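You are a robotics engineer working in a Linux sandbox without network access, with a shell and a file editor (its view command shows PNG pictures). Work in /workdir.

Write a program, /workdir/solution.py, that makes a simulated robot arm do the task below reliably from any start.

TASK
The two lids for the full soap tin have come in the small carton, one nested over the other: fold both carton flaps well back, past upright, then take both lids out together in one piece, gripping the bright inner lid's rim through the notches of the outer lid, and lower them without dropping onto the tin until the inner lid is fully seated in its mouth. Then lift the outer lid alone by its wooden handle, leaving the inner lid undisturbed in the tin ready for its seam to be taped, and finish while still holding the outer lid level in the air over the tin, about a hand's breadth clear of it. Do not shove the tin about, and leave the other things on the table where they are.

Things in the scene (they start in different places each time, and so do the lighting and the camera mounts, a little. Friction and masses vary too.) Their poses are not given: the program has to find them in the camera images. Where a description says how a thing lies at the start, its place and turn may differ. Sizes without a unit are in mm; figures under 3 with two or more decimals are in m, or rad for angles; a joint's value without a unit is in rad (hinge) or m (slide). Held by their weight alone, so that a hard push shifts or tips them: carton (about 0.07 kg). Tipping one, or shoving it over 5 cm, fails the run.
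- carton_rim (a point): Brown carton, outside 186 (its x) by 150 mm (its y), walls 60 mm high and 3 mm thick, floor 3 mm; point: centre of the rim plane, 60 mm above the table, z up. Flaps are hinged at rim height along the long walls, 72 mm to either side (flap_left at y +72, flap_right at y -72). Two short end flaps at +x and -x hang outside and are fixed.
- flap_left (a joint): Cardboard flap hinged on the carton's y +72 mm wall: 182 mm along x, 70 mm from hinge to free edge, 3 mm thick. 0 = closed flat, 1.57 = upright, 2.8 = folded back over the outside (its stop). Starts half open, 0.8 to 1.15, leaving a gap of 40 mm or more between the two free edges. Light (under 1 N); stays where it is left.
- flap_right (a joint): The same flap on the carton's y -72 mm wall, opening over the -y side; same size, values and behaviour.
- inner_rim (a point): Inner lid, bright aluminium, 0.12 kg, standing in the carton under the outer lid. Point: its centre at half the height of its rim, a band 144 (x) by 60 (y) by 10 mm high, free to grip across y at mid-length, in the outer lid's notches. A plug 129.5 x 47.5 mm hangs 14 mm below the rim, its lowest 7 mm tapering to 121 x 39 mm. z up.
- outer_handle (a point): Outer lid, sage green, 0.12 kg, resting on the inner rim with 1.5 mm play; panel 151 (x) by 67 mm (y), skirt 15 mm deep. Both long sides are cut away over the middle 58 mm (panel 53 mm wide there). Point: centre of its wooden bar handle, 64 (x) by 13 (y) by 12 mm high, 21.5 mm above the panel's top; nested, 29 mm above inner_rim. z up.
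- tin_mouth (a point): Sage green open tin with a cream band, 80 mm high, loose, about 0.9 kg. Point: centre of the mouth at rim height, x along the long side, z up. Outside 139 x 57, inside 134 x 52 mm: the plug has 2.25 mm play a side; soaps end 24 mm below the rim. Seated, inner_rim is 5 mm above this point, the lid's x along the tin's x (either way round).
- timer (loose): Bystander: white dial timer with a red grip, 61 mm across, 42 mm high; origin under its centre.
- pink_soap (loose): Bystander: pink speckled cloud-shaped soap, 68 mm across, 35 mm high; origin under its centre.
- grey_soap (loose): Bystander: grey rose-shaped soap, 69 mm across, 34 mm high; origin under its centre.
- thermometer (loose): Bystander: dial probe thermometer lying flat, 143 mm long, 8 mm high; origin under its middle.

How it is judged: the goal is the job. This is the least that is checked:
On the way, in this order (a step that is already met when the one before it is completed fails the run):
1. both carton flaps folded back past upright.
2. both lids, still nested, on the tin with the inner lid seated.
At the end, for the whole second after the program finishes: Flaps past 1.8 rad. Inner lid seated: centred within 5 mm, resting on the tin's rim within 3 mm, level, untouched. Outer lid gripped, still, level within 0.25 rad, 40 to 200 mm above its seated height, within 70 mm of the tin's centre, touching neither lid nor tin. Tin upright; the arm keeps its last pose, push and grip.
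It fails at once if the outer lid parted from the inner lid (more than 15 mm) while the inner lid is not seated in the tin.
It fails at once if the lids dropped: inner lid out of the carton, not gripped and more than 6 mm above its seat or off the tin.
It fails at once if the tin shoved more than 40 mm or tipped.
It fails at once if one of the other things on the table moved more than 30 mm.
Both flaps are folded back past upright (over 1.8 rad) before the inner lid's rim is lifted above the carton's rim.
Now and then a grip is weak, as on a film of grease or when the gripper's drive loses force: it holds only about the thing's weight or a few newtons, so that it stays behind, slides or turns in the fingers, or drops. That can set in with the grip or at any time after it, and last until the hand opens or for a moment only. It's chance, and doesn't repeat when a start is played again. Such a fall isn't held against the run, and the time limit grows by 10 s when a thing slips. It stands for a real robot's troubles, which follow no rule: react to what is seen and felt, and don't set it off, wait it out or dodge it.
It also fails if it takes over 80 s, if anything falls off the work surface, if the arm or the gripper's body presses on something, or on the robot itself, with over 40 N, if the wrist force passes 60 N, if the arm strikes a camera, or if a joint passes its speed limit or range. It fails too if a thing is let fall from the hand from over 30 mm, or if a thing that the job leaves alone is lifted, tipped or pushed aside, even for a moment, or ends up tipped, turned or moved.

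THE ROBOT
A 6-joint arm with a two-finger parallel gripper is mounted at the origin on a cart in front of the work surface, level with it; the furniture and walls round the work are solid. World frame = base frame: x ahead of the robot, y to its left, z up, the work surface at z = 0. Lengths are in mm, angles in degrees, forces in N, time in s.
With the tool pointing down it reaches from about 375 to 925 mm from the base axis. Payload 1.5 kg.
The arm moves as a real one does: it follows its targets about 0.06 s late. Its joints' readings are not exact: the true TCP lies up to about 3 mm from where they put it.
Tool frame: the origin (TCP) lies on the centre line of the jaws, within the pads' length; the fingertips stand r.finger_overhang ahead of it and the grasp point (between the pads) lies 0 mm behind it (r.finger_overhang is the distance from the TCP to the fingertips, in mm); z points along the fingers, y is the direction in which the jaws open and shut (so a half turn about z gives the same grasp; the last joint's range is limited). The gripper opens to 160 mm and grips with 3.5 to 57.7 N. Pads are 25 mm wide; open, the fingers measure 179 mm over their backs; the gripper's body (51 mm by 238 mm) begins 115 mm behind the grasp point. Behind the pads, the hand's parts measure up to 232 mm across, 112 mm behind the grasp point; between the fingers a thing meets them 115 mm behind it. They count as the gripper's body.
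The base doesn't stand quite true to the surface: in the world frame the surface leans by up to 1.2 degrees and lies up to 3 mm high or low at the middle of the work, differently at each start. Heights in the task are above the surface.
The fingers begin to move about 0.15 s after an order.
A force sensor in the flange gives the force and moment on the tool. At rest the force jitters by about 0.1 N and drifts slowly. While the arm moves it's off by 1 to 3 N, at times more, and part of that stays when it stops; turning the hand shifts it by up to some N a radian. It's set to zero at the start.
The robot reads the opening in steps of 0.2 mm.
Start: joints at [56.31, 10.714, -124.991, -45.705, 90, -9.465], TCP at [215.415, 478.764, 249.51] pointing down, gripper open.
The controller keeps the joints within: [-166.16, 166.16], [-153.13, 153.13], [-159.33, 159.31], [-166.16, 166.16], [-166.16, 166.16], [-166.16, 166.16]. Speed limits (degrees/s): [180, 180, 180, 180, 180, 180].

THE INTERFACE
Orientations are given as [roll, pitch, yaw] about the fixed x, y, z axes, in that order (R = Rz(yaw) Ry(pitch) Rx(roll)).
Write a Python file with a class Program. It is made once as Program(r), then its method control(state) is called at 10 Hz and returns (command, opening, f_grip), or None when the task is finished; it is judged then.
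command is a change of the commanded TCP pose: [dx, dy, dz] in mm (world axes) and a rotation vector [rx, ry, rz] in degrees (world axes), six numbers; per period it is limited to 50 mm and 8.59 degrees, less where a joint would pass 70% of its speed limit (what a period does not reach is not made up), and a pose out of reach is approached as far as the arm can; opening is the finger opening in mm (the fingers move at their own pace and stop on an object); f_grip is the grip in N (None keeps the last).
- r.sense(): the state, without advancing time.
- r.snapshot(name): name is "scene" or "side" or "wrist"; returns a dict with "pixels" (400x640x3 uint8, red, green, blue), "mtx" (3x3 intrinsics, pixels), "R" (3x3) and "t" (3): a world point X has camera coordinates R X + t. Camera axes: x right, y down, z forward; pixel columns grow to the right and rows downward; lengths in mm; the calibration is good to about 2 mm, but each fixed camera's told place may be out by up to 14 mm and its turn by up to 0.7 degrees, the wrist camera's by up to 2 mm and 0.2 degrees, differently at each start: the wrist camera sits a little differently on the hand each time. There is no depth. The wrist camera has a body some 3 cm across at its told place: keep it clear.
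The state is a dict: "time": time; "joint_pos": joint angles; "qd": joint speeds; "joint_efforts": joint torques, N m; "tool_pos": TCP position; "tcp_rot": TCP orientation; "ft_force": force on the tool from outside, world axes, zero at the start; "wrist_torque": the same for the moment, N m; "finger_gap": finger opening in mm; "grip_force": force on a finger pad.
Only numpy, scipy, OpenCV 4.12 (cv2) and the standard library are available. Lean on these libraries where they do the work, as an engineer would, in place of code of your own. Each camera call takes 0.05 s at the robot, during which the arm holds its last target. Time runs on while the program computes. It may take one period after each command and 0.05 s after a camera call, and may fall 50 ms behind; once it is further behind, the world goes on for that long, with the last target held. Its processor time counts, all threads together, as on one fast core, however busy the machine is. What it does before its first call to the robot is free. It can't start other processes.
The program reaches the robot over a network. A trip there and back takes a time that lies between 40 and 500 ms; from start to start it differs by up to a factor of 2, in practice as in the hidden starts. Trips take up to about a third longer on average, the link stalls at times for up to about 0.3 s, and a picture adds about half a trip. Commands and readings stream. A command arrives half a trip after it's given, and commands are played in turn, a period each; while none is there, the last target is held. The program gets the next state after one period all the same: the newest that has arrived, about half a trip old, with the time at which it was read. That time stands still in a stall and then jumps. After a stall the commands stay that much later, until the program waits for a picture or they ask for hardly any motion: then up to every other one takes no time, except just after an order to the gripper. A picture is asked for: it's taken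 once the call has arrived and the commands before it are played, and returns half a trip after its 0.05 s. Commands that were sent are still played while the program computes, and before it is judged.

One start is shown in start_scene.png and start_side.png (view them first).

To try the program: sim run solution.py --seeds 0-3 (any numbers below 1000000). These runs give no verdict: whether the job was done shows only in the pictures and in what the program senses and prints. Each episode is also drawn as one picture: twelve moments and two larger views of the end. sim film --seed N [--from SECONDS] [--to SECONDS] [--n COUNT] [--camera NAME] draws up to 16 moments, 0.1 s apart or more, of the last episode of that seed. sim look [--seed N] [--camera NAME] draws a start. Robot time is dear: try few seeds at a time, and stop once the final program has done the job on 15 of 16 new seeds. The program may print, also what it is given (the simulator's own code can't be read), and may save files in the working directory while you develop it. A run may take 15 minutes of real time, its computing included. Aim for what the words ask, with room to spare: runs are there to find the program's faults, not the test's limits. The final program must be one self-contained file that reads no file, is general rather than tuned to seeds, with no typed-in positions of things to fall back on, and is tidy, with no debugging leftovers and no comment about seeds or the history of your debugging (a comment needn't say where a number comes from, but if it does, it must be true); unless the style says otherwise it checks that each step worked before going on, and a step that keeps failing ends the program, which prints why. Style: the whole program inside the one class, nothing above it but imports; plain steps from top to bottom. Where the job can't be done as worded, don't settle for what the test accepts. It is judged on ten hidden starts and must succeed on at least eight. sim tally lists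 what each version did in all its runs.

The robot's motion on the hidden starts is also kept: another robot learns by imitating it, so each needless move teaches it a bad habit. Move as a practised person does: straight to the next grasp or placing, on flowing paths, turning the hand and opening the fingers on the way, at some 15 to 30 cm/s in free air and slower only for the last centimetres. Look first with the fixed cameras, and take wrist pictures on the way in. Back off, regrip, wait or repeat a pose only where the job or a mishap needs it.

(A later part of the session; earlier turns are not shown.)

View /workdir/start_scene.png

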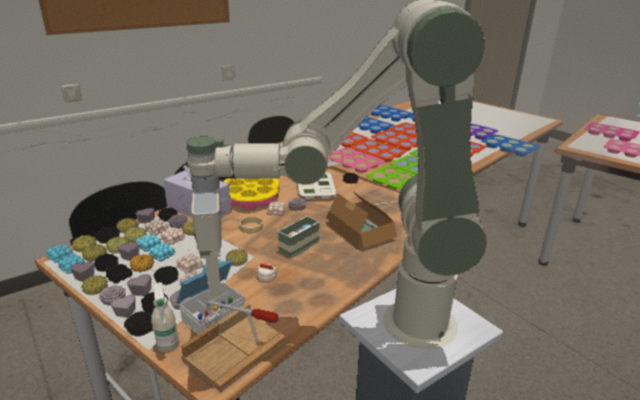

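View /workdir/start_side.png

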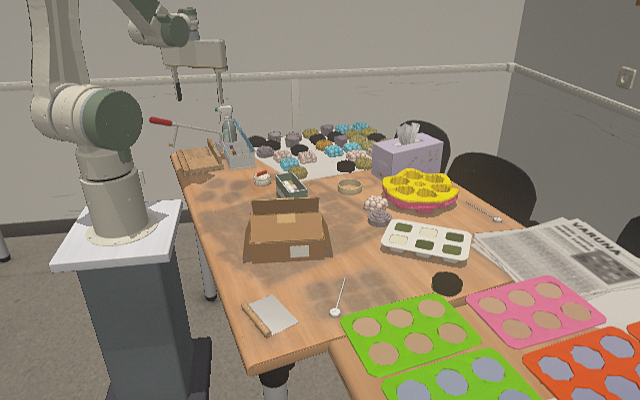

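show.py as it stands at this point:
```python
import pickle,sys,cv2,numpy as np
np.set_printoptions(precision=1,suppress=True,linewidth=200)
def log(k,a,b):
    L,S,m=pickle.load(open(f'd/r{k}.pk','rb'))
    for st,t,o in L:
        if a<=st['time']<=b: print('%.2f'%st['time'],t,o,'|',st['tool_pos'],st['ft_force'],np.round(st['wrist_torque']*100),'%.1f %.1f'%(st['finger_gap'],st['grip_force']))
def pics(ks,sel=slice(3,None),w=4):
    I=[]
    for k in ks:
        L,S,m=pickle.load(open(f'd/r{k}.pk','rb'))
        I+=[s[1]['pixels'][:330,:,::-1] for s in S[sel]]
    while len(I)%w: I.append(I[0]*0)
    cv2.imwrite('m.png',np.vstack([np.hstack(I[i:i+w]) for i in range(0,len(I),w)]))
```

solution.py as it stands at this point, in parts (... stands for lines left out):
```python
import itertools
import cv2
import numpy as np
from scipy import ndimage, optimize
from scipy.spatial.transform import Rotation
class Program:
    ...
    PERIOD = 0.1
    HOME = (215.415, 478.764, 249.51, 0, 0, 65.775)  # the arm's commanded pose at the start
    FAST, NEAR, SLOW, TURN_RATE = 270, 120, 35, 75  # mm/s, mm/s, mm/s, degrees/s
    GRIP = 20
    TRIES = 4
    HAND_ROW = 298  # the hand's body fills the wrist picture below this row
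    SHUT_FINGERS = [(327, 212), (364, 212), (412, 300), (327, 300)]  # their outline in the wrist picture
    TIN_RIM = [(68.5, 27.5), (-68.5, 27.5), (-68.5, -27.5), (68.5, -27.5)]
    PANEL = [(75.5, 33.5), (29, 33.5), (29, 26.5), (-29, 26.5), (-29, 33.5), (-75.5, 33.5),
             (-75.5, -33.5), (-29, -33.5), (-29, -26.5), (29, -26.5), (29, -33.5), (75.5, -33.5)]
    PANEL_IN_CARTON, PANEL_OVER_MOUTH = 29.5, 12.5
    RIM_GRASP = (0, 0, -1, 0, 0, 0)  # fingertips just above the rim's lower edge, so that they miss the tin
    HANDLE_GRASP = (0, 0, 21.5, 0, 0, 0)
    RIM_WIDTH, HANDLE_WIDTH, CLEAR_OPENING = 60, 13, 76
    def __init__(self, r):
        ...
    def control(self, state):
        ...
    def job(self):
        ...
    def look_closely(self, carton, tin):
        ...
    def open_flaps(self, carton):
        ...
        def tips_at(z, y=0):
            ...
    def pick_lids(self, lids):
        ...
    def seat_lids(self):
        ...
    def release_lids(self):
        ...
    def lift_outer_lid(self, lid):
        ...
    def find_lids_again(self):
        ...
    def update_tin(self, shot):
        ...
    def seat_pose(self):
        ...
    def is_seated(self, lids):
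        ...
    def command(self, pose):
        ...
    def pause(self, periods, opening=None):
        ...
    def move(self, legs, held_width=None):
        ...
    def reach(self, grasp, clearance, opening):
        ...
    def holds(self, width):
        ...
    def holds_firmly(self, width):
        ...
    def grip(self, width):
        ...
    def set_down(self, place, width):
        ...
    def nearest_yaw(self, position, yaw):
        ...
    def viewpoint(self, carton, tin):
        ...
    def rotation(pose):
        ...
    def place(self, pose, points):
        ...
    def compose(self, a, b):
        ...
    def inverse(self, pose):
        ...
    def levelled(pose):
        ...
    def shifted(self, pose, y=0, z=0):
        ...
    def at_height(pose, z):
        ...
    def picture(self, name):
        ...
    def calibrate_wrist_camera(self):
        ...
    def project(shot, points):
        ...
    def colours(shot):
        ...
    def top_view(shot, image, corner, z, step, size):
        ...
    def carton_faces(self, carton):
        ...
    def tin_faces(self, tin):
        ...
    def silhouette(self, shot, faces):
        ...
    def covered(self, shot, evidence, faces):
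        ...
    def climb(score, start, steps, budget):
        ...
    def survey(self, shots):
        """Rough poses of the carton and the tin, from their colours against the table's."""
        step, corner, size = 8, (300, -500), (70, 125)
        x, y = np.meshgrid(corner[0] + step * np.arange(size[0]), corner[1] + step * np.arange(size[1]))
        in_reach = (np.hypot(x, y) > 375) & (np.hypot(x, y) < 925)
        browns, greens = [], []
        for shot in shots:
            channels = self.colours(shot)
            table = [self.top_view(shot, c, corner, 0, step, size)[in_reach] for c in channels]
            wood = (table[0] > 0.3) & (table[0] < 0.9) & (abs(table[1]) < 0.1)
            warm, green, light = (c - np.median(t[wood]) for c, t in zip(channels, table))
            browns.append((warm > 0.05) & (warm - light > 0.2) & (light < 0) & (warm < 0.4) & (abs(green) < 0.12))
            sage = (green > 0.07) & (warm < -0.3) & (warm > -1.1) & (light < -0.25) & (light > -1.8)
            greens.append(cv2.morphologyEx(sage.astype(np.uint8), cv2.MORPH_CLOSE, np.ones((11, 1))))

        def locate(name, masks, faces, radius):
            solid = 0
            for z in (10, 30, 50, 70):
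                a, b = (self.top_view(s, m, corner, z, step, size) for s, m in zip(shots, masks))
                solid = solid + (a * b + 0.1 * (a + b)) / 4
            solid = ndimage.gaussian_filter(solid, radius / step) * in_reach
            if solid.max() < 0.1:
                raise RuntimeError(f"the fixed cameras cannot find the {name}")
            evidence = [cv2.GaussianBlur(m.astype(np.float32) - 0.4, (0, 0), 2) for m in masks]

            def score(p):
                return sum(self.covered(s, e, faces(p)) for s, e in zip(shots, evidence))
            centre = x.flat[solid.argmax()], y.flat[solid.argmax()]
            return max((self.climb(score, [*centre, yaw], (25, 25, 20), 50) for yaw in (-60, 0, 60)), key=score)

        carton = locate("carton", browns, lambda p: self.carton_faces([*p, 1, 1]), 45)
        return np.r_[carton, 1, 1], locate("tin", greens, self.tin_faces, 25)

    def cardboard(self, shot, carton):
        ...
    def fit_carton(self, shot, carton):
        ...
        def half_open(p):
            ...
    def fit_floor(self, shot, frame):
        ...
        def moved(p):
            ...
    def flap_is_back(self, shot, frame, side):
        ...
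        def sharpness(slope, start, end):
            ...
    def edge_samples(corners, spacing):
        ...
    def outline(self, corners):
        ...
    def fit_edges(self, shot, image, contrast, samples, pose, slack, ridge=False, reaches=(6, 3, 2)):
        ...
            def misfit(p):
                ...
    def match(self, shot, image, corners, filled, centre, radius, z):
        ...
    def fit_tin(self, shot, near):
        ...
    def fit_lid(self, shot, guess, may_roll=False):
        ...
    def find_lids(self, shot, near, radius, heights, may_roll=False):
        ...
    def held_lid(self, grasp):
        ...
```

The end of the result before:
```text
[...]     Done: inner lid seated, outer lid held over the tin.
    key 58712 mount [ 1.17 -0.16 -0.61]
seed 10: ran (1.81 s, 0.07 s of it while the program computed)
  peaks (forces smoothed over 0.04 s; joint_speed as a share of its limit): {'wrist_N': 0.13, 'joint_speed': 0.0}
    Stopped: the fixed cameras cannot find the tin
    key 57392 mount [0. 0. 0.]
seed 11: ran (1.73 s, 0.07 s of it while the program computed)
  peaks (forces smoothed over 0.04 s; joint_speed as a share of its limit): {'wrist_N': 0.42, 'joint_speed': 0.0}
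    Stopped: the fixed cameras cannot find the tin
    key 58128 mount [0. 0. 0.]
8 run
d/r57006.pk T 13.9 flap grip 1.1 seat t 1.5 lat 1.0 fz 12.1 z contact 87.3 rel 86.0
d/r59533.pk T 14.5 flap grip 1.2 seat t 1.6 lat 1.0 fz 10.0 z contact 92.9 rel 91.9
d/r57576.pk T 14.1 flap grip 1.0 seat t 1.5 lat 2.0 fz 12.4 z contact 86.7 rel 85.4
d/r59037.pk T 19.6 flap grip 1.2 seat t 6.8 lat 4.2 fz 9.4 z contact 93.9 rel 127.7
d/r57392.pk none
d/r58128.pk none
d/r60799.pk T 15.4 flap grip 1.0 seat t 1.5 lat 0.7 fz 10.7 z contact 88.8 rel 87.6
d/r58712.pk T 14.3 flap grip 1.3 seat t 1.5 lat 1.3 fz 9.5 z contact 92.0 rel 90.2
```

```bash
cd /workdir; cp d/r* keep/; python3 -c "
from show import *
log(59037,7.8,11.5)"; cat > t9.py <<'E'
import pickle,cv2,numpy as np,sys
from solution import *
P=Program(None);rows=[]
cm=lambda a,lo,hi:cv2.applyColorMap(np.clip((a-lo)/(hi-lo)*255,0,255).astype(np.uint8),cv2.COLORMAP_TURBO)
for k in sys.argv[1:]:
  for n,s,_,_ in pickle.load(open(f'd/r{k}.pk','rb'))[1][:2]:
    ch=P.colours(s); table=[P.top_view(s,c,(300,-500),0,8,(70,125)) for c in ch]; wood=(table[0]>.3)&(table[0]<.9)&(abs(table[1])<.1)
    w,g,l=(c-np.median(t[wood]) for c,t in zip(ch,table))
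    rows.append(np.hstack([x[140:300,190:430] for x in (s['pixels'][...,::-1],cm(w,-1.4,0),cm(g,-.05,.35),cm(l,-2.5,0))]))
cv2.imwrite('m.png',cv2.resize(np.vstack(rows),None,fx=2,fy=2))
E
python3 t9.py 57392 58128
```

View /workdir/m.png

```text
7.80 [ 447.8 -314.3   36.4    0.     0.   -12.8] 76 | [ 447.8 -313.4   61.2] [ 2.  -5.1  0.4] [-18.  -3.  18.] 76.0 0.0
7.90 [ 447.8 -314.3   32.     0.     0.   -12.8] 76 | [ 447.4 -313.9   47.9] [ 1.9 -5.2  0.2] [-18.  -2.  19.] 76.0 0.0
8.00 [ 447.8 -314.3   30.6    0.     0.   -12.8] 76 | [ 447.2 -313.4   38.2] [ 2.5 -4.7 -0.9] [-13.  -2.  19.] 76.0 0.0
8.09 [ 447.8 -314.3   30.5    0.     0.   -12.8] 76 | [ 447.2 -313.5   32.7] [ 2.2 -5.  -0.4] [-15.  -2.  17.] 76.0 0.0
8.18 [ 447.8 -314.3   30.5    0.     0.   -12.8] 55 | [ 447.5 -313.8   30.6] [ 2.2 -4.9 -0.2] [-15.  -4.  18.] 76.0 0.0
8.29 [ 447.8 -314.3   30.5    0.     0.   -12.8] 55 | [ 448.3 -314.4   30.9] [ 2.4 -4.7  0. ] [-15.  -7.  18.] 76.0 0.0
8.40 [ 447.8 -314.3   30.5    0.     0.   -12.8] 55 | [ 448.3 -314.5   31. ] [ 2.5 -4.4  0.2] [-15.  -5.  17.] 76.0 0.0
8.49 [ 447.8 -314.3   30.5    0.     0.   -12.8] 55 | [ 448.2 -314.6   31. ] [ 2.3 -4.5  0.2] [-14.  -4.  17.] 74.6 0.0
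8.60 [ 447.8 -314.3   31.6    0.     0.   -12.8] 55 | [ 448.1 -314.6   31. ] [ 2.2 -4.6 -0. ] [-21.  -5.  16.] 59.8 20.1
8.68 [ 447.8 -314.3   36.1    0.     0.   -12.8] 55 | [ 448.1 -314.6   31. ] [ 2.2 -4.4  0.2] [-16.  -5.  17.] 59.8 20.0
8.80 [ 447.8 -314.3   47.1    0.     0.   -12.8] 55 | [ 448.1 -314.6   31. ] [ 2.5 -4.6 -0.8] [-23. -12.  17.] 59.8 17.9
8.89 [ 447.8 -314.3   66.1    0.     0.   -12.8] 55 | [ 447.4 -314.    31.4] [ 1.9 -4.8 -2.5] [-19.  -8.  18.] 59.8 16.1
9.00 [ 447.8 -314.3   90.7    0.     0.   -12.8] 55 | [ 446.6 -313.3   37.3] [ 3.  -4.2 -3.1] [-18. -10.  18.] 59.6 16.1
9.09 [ 447.8 -314.3   95.2    0.     0.   -12.8] 76 | [ 447.1 -313.5   49.9] [ 4.1 -4.2 -1.6] [-14. -19.  18.] 55.7 0.0
9.18 [ 447.7 -314.2  108.7    0.     0.   -12.8] 76 | [ 447.1 -313.6   68.7] [ 3.3 -5.8 -0.4] [-16. -12.  19.] 55.2 0.0
9.30 [ 447.6 -314.1  131.2    0.     0.   -12.8] 76 | [ 450.4 -316.2   98.3] [ 4.  -4.4  6.9] [-14. -11.  18.] 55.0 0.0
9.38 [ 447.4 -313.9  155.7    0.     0.   -12.8] 76 | [ 448.1 -315.5  100.2] [ 3.2 -6.6 -3. ] [-27.  -2.  19.] 55.7 0.0
9.50 [ 447.2 -313.7  173.2    0.     0.   -12.8] 76 | [ 444.4 -311.4  111.3] [ 2.6 -4.7 -3.2] [-14. -12.  19.] 71.8 0.0
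9.58 [ 447.1 -313.6  181.7    0.     0.   -12.8] 76 | [ 445.1 -311.9  131.9] [ 3.  -4.  -1.4] [-12. -14.  18.] 75.3 0.0
9.69 [ 447.1 -313.5  183.7    0.     0.   -12.8] 76 | [ 446.4 -313.4  160.5] [ 1.6 -5.6  1.1] [-16.  -1.  18.] 76.0 0.0
9.79 [ 447.1 -313.5  183.7    0.     0.   -12.8] 76 | [ 446.8 -314.   177.9] [ 1.5 -4.7  2.3] [-16.   5.  18.] 76.0 0.0
9.90 [ 447.1 -313.5  179.2    0.     0.   -12.8] 76 | [ 446.4 -313.5  184.5] [ 1.3 -3.9  1. ] [-13.   2.  18.] 76.0 0.0
10.33 [ 447.  -313.4  165.7    0.     0.   -12.8] 76 | [ 446.5 -313.4  182.8] [ 2.3 -4.4  0.1] [-14.  -5.  18.] 76.0 0.0
10.46 [ 446.9 -313.3  143.2    0.     0.   -12.8] 76 | [ 447.8 -314.4  182.2] [ 2.7 -4.2  1.3] [-15.  -9.  17.] 76.0 0.0
10.48 [ 446.8 -313.1  116.2    0.     0.   -12.8] 76 | [ 448.  -314.7  181.2] [ 2.8 -4.   1.1] [-18.  -8.  18.] 76.0 0.0
10.65 [ 446.7 -312.9   91.7    0.     0.   -12.8] 76 | [ 444.7 -312.1  161.4] [ 0.7 -6.2 -5.1] [-15.  11.  19.] 76.0 0.0
10.76 [ 446.6 -312.8   72.1    0.     0.   -12.8] 76 | [ 451.7 -316.7  161.8] [ 4.2 -6.8  8.1] [-25. -30.  17.] 76.0 0.0
10.86 [ 446.6 -312.8   57.5    0.     0.   -12.8] 76 | [ 449.9 -315.6  134.3] [ 2.1 -4.9  0.9] [-10.   0.  18.] 76.0 0.0
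10.94 [ 446.6 -312.8   46.4    0.     0.   -12.8] 76 | [ 447.1 -313.5  108.3] [ 0.1 -4.9 -0.1] [-16.   7.  18.] 76.0 0.0
11.03 [ 446.6 -312.8   37.7    0.     0.   -12.8] 76 | [ 447.1 -312.8   87.4] [ 1.5 -3.5  0.9] [-13.  -8.  18.] 76.0 0.0
11.16 [ 446.6 -312.8   32.6    0.     0.   -12.8] 76 | [ 446.7 -312.7   62.7] [ 3.5 -4.5  0.2] [-14.  -3.  19.] 76.0 0.0
11.25 [ 446.6 -312.8   30.6    0.     0.   -12.8] 76 | [ 446.4 -312.5   50.8] [ 2.3 -4.9 -0.6] [-15.  -4.  18.] 76.0 0.0
11.35 [ 446.6 -312.8   30.2    0.     0.   -12.8] 76 | [ 446.9 -312.8   41.3] [ 2.5 -4.3 -0. ] [-16.  -4.  19.] 76.0 0.0
11.46 [ 446.6 -312.8   30.2    0.     0.   -12.8] 55 | [ 446.6 -312.7   33.8] [ 1.8 -4.2  0.3] [-14.  -2.  18.] 76.0 0.0
```

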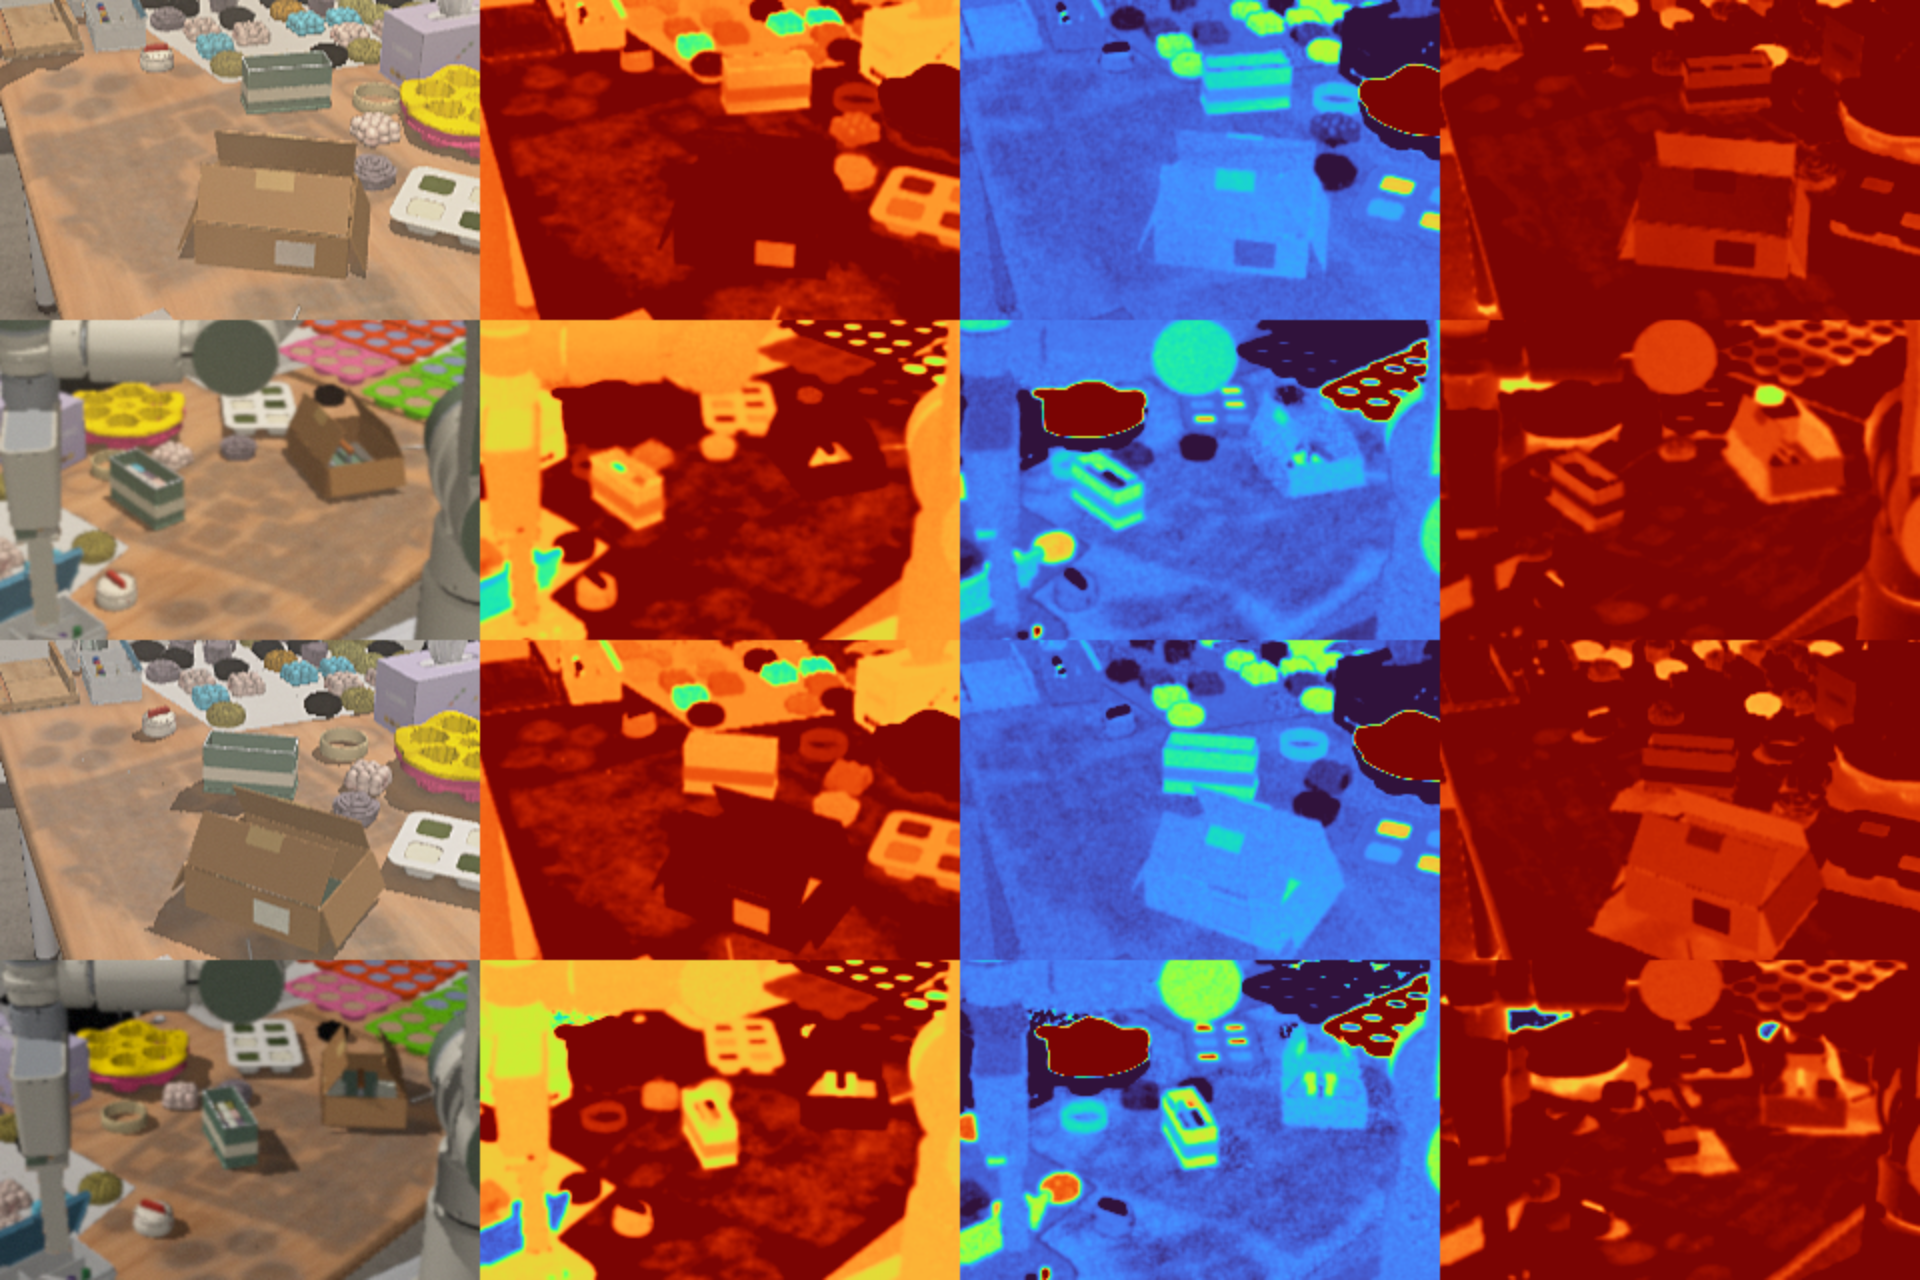

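```bash
cd /workdir; mkdir -p lk; for s in $(seq 100 147); do for c in side scene wrist; do f=$(sim look --seed $s --camera $c | sed 's/picture: //'); mv $f lk/${s}_$c.png; done; done; cat > reg.py <<'E'
import pickle,cv2,numpy as np
ref=pickle.load(open('d/p04.pk','rb')); sift=cv2.SIFT_create(contrastThreshold=.02); out={}
g=lambda im:cv2.resize(cv2.cvtColor(im,cv2.COLOR_RGB2GRAY),None,fx=2,fy=2)
for n in('side','scene'):
    c={k:np.array(v) for k,v in ref[n].items()}; k0,d0=sift.detectAndCompute(g(c['pixels']),None)
    u=np.array([k.pt for k in k0])/2; ray=np.c_[u,np.ones(len(u))]@np.linalg.inv(c['mtx']).T@c['R']; o=-c['R'].T@c['t']; X=o+ray*((12-o[2])/ray[:,2])[:,None]
    ok=(X[:,0]>250)&(X[:,0]<1100)&(X[:,1]<750)&(X[:,1]>-1000)&(ray[:,2]<0)
    for s in range(100,148):
        im=cv2.imread(f'lk/{s}_{n}.png')[...,::-1].copy(); k1,d1=sift.detectAndCompute(g(im),None)
        m=[a for a,b in cv2.BFMatcher().knnMatch(d0[ok],d1,2) if a.distance<.8*b.distance]
        _,r,t,inl=cv2.solvePnPRansac(X[ok][[a.queryIdx for a in m]],np.array([k1[a.trainIdx].pt for a in m])/2,c['mtx'],None,cv2.Rodrigues(c['R'])[0],c['t'].reshape(3,1).copy(),True,500,2.)
        out.setdefault(s,{})[n]=dict(pixels=im,mtx=c['mtx'],R=cv2.Rodrigues(r)[0],t=t.ravel()); print(len(inl),end=' ')
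pickle.dump(out,open('lk/all.pk','wb'))
from solution import Program
for n in('side','scene','wrist'):
  A=[]
  for s in out:
    sh=dict(pixels=cv2.imread(f'lk/{s}_{n}.png')[...,::-1].copy()); ch=Program.colours(sh)
    if n=='wrist': A.append([np.median(c[260:300,380:480]) for c in ch]+[np.median(c[345:]) for c in ch])
    else:
      t=[Program.top_view(out[s][n],c,(400,-300),0,8,(30,60)) for c in ch]; w=t[0]>.2; A.append([np.median(x[w]) for x in t])
  print('\n',n,np.percentile(A,[0,10,50,90,100],axis=0).round(2))
E
python3 reg.py
```

```text
289 410 314 352 364 371 237 398 454 352 206 119 333 369 388 371 368 71 403 394 403 274 357 246 402 401 360 330 329 283 351 362 179 123 362 248 377 366 374 345 133 178 363 312 454 409 189 486 315 251 235 310 291 255 196 357 275 323 74 77 316 332 277 329 341 82 333 291 362 172 308 185 308 293 276 254 240 321 288 320 163 164 252 138 276 307 285 289 152 202 283 314 350 303 202 269 
 side [[0.41 0.   4.6 ]
 [0.44 0.01 4.72]
 [0.51 0.02 4.93]
 [0.55 0.04 5.05]
 [0.6  0.04 5.14]]

 scene [[0.47 0.   4.14]
 [0.49 0.01 4.65]
 [0.53 0.02 4.87]
 [0.63 0.04 5.  ]
 [0.73 0.06 5.11]]

 wrist [[ 0.33 -0.    4.04  0.05  0.01  3.97]
 [ 0.35  0.    4.53  0.06  0.02  4.12]
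 [ 0.37  0.01  4.78  0.09  0.03  4.24]
 [ 0.41  0.01  4.86  0.13  0.04  4.55]
 [ 0.44  0.01  4.93  0.17  0.04  4.89]]
```

```bash
cd /workdir; python3 - <<'E'
s=open('solution.py').read()
a=s.index("            wood = (table"); b=s.index("            greens.append")
s=s[:a]+'''            wood = (table[0] > 0.25) & (table[0] < 1) & (abs(table[1]) < 0.1)
            warm, green, light = (c - np.median(t[wood]) for c, t in zip(channels, table))
            warm, green = (c / np.median(table[0][wood]) for c in (warm, green))  # independent of the contrast
            browns.append((warm > 0.1) & (warm < 0.8) & (warm / 2 - light > 0.2) & (light < 0) & (abs(green) < 0.24))
            sage = (green > 0.13) & (warm < -0.55) & (warm > -1.5) & (light < 0.15) & (light > -1.8)
'''+s[b:]
s=s.replace('''            if solid.max() < 0.1:''','''            self.dbg=getattr(self,'dbg',[])+[(solid,masks)]
            if solid.max() < 0.1:''')
open('sv.py','w').write(s)
E
cat > t10.py <<'E'
import pickle,cv2,glob,numpy as np,importlib,sys
from sv import *
np.set_printoptions(precision=0,suppress=True,linewidth=200)
A={k:[v['side'],v['scene']] for k,v in pickle.load(open('lk/all.pk','rb')).items()}
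for f in sorted(glob.glob('keep/r*')): A[f[6:-3]]=[s[1] for s in pickle.load(open(f,'rb'))[1][:2]]
T=[]
for k,S in A.items():
    P=Program(None)
    try: c,t=P.survey(S)
    except RuntimeError as e: print(k,e); c=np.array([500,0,0,1,1.]);t=c[:3]
    o=[]
    for sol,_ in P.dbg:
        i,j=np.unravel_index(sol.argmax(),sol.shape); yy,xx=np.indices(sol.shape); o+=['%.2f/%.2f'%(sol.max(),sol[np.hypot(yy-i,xx-j)>20].max())]
    print(k,c[:3],t,o,round(np.hypot(*(c[:2]-t[:2]))))
    s=S[0]; im=cv2.resize(s['pixels'][...,::-1],None,fx=1,fy=1).copy()
    cv2.polylines(im,P.project(s,P.carton_faces(c)[::4]).round().astype(np.int32),True,(255,255,255));cv2.polylines(im,P.project(s,P.tin_faces(t)).round().astype(np.int32),True,(0,0,255))
    im=im[140:320,200:410].copy(); cv2.putText(im,str(k),(2,12),0,.45,(0,255,255)); T.append(im)
while len(T)%9: T.append(T[0]*0)
cv2.imwrite('m.png',np.vstack([np.hstack(T[i:i+9]) for i in range(0,len(T),9)]))
E
python3 t10.py
```

View /workdir/m.png

```text
100 [ 562. -146.   21.] [620. 105. -72.] ['1.00/0.26', '0.83/0.10'] 258
101 [564.  50.  -1.] [ 489. -209.    0.] ['0.81/0.40', '1.10/0.10'] 269
102 [ 476. -213.   11.] [ 513.  124. -111.] ['0.83/0.18', '0.96/0.10'] 339
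103 [526. -23. -20.] [ 593. -271.   -2.] ['0.70/0.47', '0.67/0.10'] 256
104 [ 530. -249.  -10.] [519.  27. -16.] ['0.35/0.33', '0.84/0.10'] 276
105 [ 506. -283.  -20.] [570.  87.   9.] ['0.83/0.43', '1.09/0.10'] 376
106 [535.  39. 151.] [ 571. -238.   40.] ['0.53/0.18', '1.11/0.10'] 279
107 [ 534. -272.   -8.] [575.  62. -70.] ['0.85/0.42', '1.07/0.10'] 337
108 [ 547. -324.    1.] [556.   9.  46.] ['0.88/0.28', '1.12/0.10'] 333
109 [424. 111.  16.] [ 458. -160.   -5.] ['0.99/0.41', '1.09/0.08'] 273
110 [495. 109. -12.] [ 541. -197.  -38.] ['0.55/0.22', '0.76/0.10'] 309
111 [ 453. -218.   16.] [628.  -2.  35.] ['0.60/0.28', '1.12/0.10'] 278
112 [ 449. -153.  -11.] [553.  68.   5.] ['0.85/0.39', '0.96/0.10'] 244
113 [ 517. -245.   -9.] [486. 132.  -5.] ['0.87/0.37', '0.88/0.10'] 378
114 [448. 109.   5.] [ 527. -216.  -13.] ['0.85/0.28', '1.01/0.10'] 334
115 [440.  70.  -1.] [ 477. -278.  -74.] ['0.75/0.27', '0.71/0.10'] 350
116 [ 436. -144.    9.] [417. 122. -50.] ['0.92/0.25', '0.75/0.10'] 266
117 [ 559. -134.   80.] [431. 130.  55.] ['0.20/0.09', '1.10/0.10'] 294
118 [462.  36. -17.] [ 578. -239.  -43.] ['0.68/0.44', '0.65/0.10'] 298
119 [ 491. -152.  -27.] [471. 148.  21.] ['0.60/0.47', '0.98/0.10'] 300
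120 [ 475. -238.   -4.] [ 483.   94. -102.] ['0.90/0.33', '0.77/0.10'] 332
121 [ 445. -142.   13.] [505. 112. -75.] ['0.66/0.37', '0.83/0.10'] 261
122 [ 483. -184.  -23.] [639.  43.  -0.] ['0.66/0.42', '1.06/0.10'] 277
123 [504.  27. -32.] [ 433. -302.    7.] ['0.54/0.44', '1.04/0.15'] 336
124 [477.  52.   0.] [ 543. -141.   86.] ['0.72/0.22', '0.13/0.10'] 203
125 [ 469. -200.  -30.] [388. 233.  15.] ['0.61/0.48', '1.07/0.10'] 440
126 [ 561. -178.   23.] [476.  89.  54.] ['0.76/0.42', '1.11/0.10'] 281
127 [ 473. -240.    1.] [576. 115.  65.] ['0.85/0.27', '0.93/0.10'] 370
128 [448.  19.   6.] [ 593. -178.  -97.] ['0.85/0.33', '0.59/0.10'] 244
129 [563.  77.  79.] [ 594. -235.   70.] ['0.52/0.29', '0.67/0.10'] 314
130 [481.  43.  -2.] [ 461. -356.  -45.] ['0.42/0.31', '0.57/0.10'] 400
131 [474.  10.  12.] [ 579. -288.  -14.] ['0.90/0.32', '1.07/0.10'] 316
132 [ 604.   13. -102.] [ 491. -295.   24.] ['0.35/0.19', '1.12/0.10'] 328
133 [ 491. -316.  -17.] [555.  73. -79.] ['0.36/0.22', '0.91/0.10'] 394
134 [ 446. -307.  -37.] [620.   5. -18.] ['0.61/0.43', '0.82/0.10'] 357
135 [607.  48.  21.] [ 513. -214.  -41.] ['0.64/0.48', '0.71/0.10'] 278
136 [ 400. -268.  -14.] [591.  55. -33.] ['0.83/0.17', '0.67/0.10'] 375
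137 [ 533. -244.    6.] [441.  75.  65.] ['0.89/0.31', '0.52/0.10'] 332
138 [592. 106.  15.] [ 626. -160.  -51.] ['0.86/0.34', '0.87/0.10'] 268
139 [ 486. -108.   12.] [551. 110. -31.] ['0.88/0.24', '0.40/0.10'] 228
140 [ 440. -215.    9.] [632.  41. -30.] ['0.39/0.32', '0.70/0.10'] 320
141 [563.  33. -21.] [ 589. -219.   22.] ['0.36/0.19', '1.12/0.10'] 254
142 [536.  32.   9.] [ 520. -305.   83.] ['0.89/0.27', '0.10/0.10'] 338
143 [ 449. -281.   -6.] [486. 134.  87.] ['0.84/0.33', '0.77/0.10'] 416
144 [515.  53. -17.] [ 547. -272.    6.] ['0.71/0.41', '1.11/0.10'] 326
145 [605.  29.  41.] [ 432. -284.   91.] ['0.78/0.35', '0.21/0.11'] 357
146 [ 476. -257.   85.] [575.  30.  23.] ['0.38/0.24', '1.10/0.10'] 303
147 [558. -37. -15.] [ 562. -295.   31.] ['0.55/0.34', '1.10/0.10'] 258
57006 [503.  97. -17.] [ 498. -148.   46.] ['0.68/0.53', '1.07/0.10'] 245
57392 [ 573. -243.   60.] [623. 138.  -1.] ['0.37/0.29', '1.00/0.10'] 384
57576 [407. 135.  -5.] [ 434. -235.  -52.] ['0.84/0.39', '0.53/0.10'] 371
57577 [ 452. -141.   39.] [587.  89.  95.] ['0.94/0.35', '0.79/0.10'] 267
58128 [ 557. -274.  -38.] [553.  24. -16.] ['0.48/0.37', '0.79/0.10'] 298
58582 [603. 129.  33.] [ 473. -135.   72.] ['0.97/0.32', '0.73/0.10'] 294
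58712 [418.  66.   9.] [ 554. -343.   98.] ['0.88/0.30', '0.58/0.10'] 431
59037 [ 457. -295.  -18.] [574. 125. -52.] ['0.81/0.30', '0.89/0.13'] 437
59533 [ 505. -128.   16.] [510. 148.  -0.] ['0.85/0.25', '0.82/0.10'] 276
59905 [ 489. -239.  -26.] [450.  20.  38.] ['0.73/0.20', '0.87/0.10'] 261
59921 [604. -11.   7.] [ 490. -279.   40.] ['0.81/0.19', '1.07/0.10'] 291
60799 [ 517. -272.    1.] [ 582.   85. -102.] ['0.83/0.29', '0.37/0.10'] 363
```

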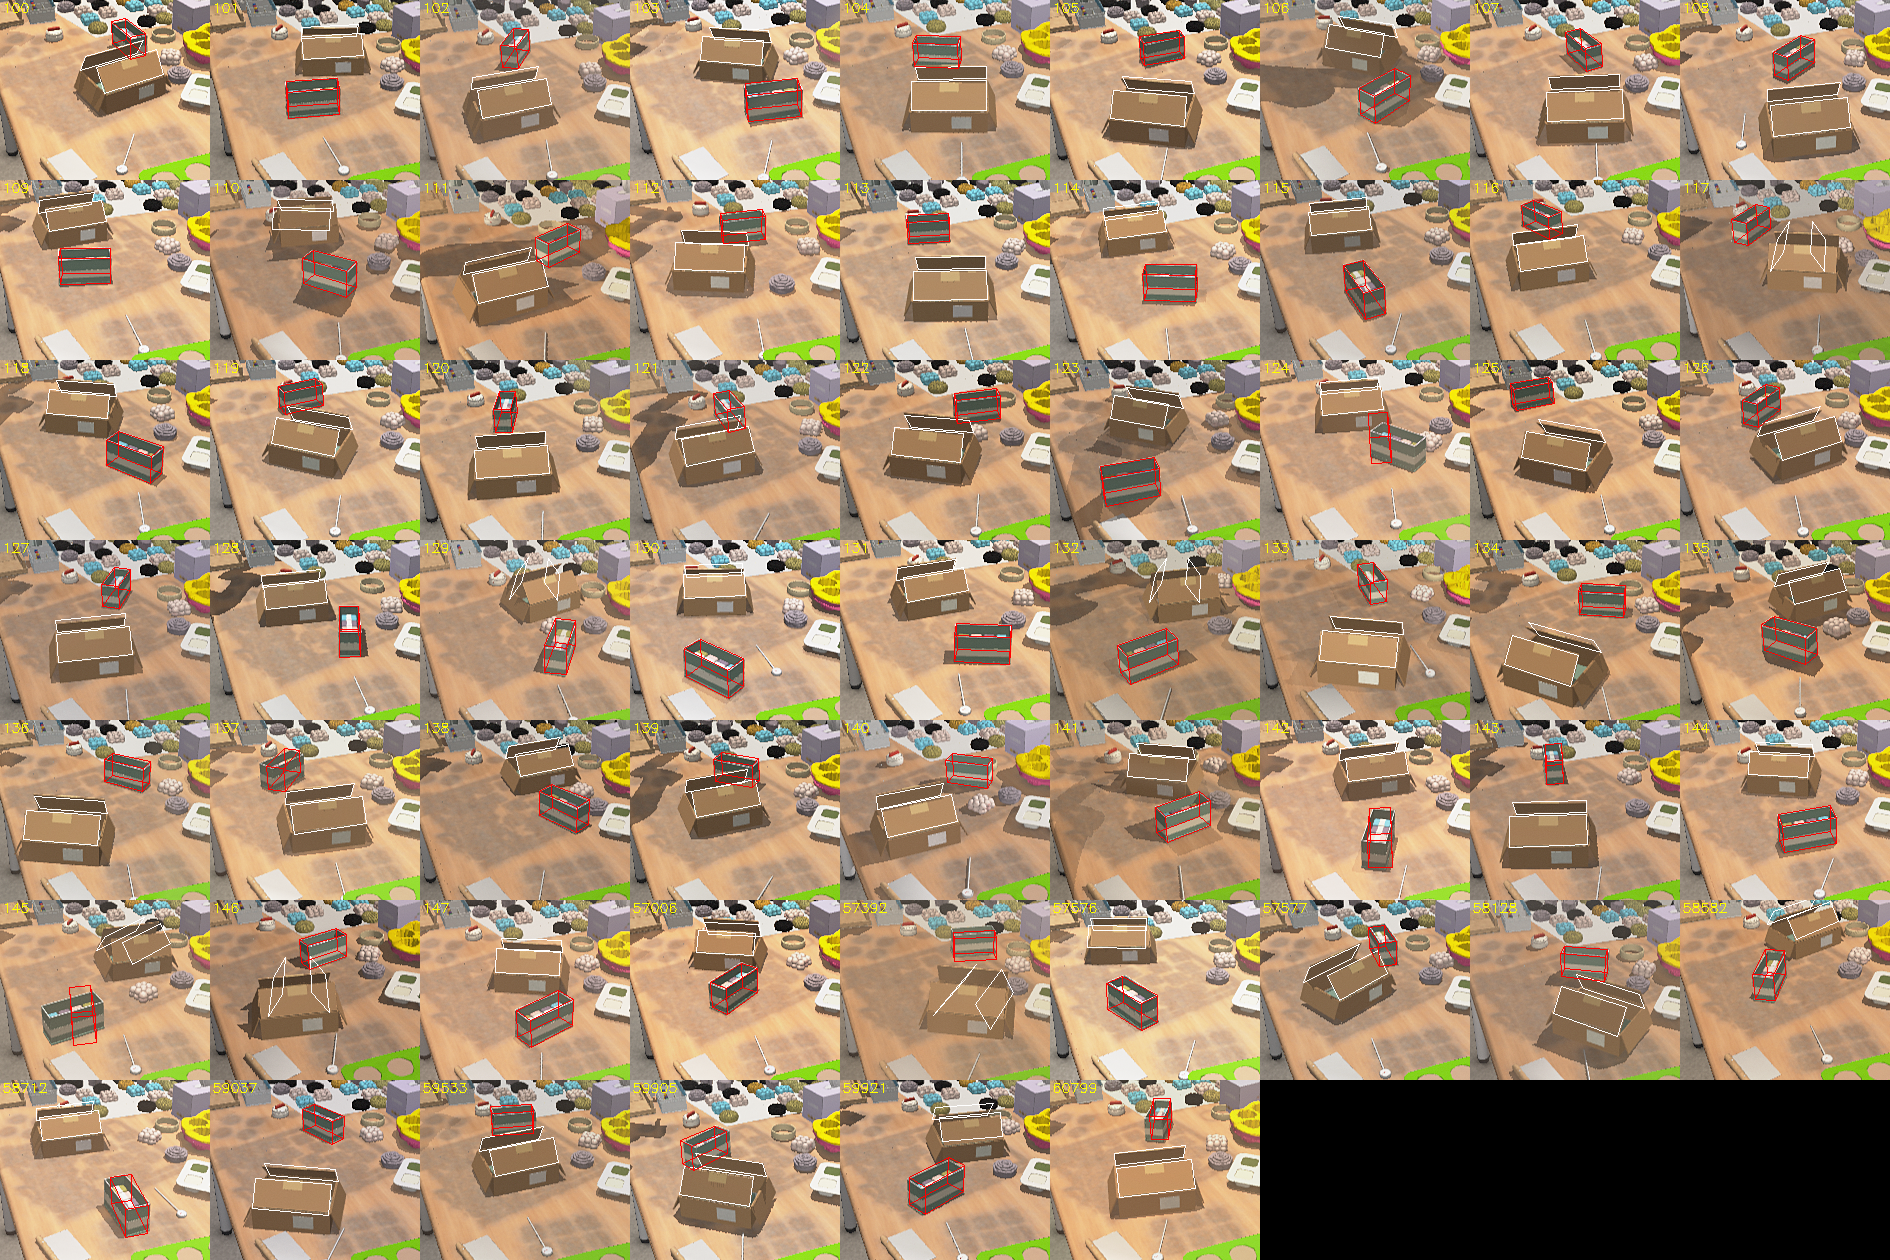

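```bash
cd /workdir; cat > t11.py <<'E'
import pickle,cv2,glob,numpy as np
from sv import *
np.set_printoptions(precision=2,suppress=True,linewidth=200)
A={k:[v['side'],v['scene']] for k,v in pickle.load(open('lk/all.pk','rb')).items()}
cm=lambda a,lo,hi:cv2.applyColorMap(np.clip((a-lo)/(hi-lo)*255,0,255).astype(np.uint8),cv2.COLORMAP_TURBO)
rows=[]
for k in (104,117,132,146,133,124,142,145):
  r=[]
  for s in A[k]:
    P=Program(None);ch=P.colours(s); table=[P.top_view(s,c,(300,-500),0,8,(70,125)) for c in ch]; wood=(table[0]>.25)&(table[0]<1)&(abs(table[1])<.1)
    w,g,l=(c-np.median(t[wood]) for c,t in zip(ch,table)); m=np.median(table[0][wood]); w/=m;g/=m
    r+=[x[140:320,190:430] for x in (s['pixels'][...,::-1],cm(w,-.5,.5) if k not in(124,142,145) else cm(w,-2,0),cm(g,-.1,.15) if k not in(124,142,145) else cm(g,-.1,.5),cm(l,-1.5,.5))]
  rows.append(np.hstack(r))
cv2.imwrite('m.png',np.vstack(rows))
E
python3 t11.py
```

View /workdir/m.png

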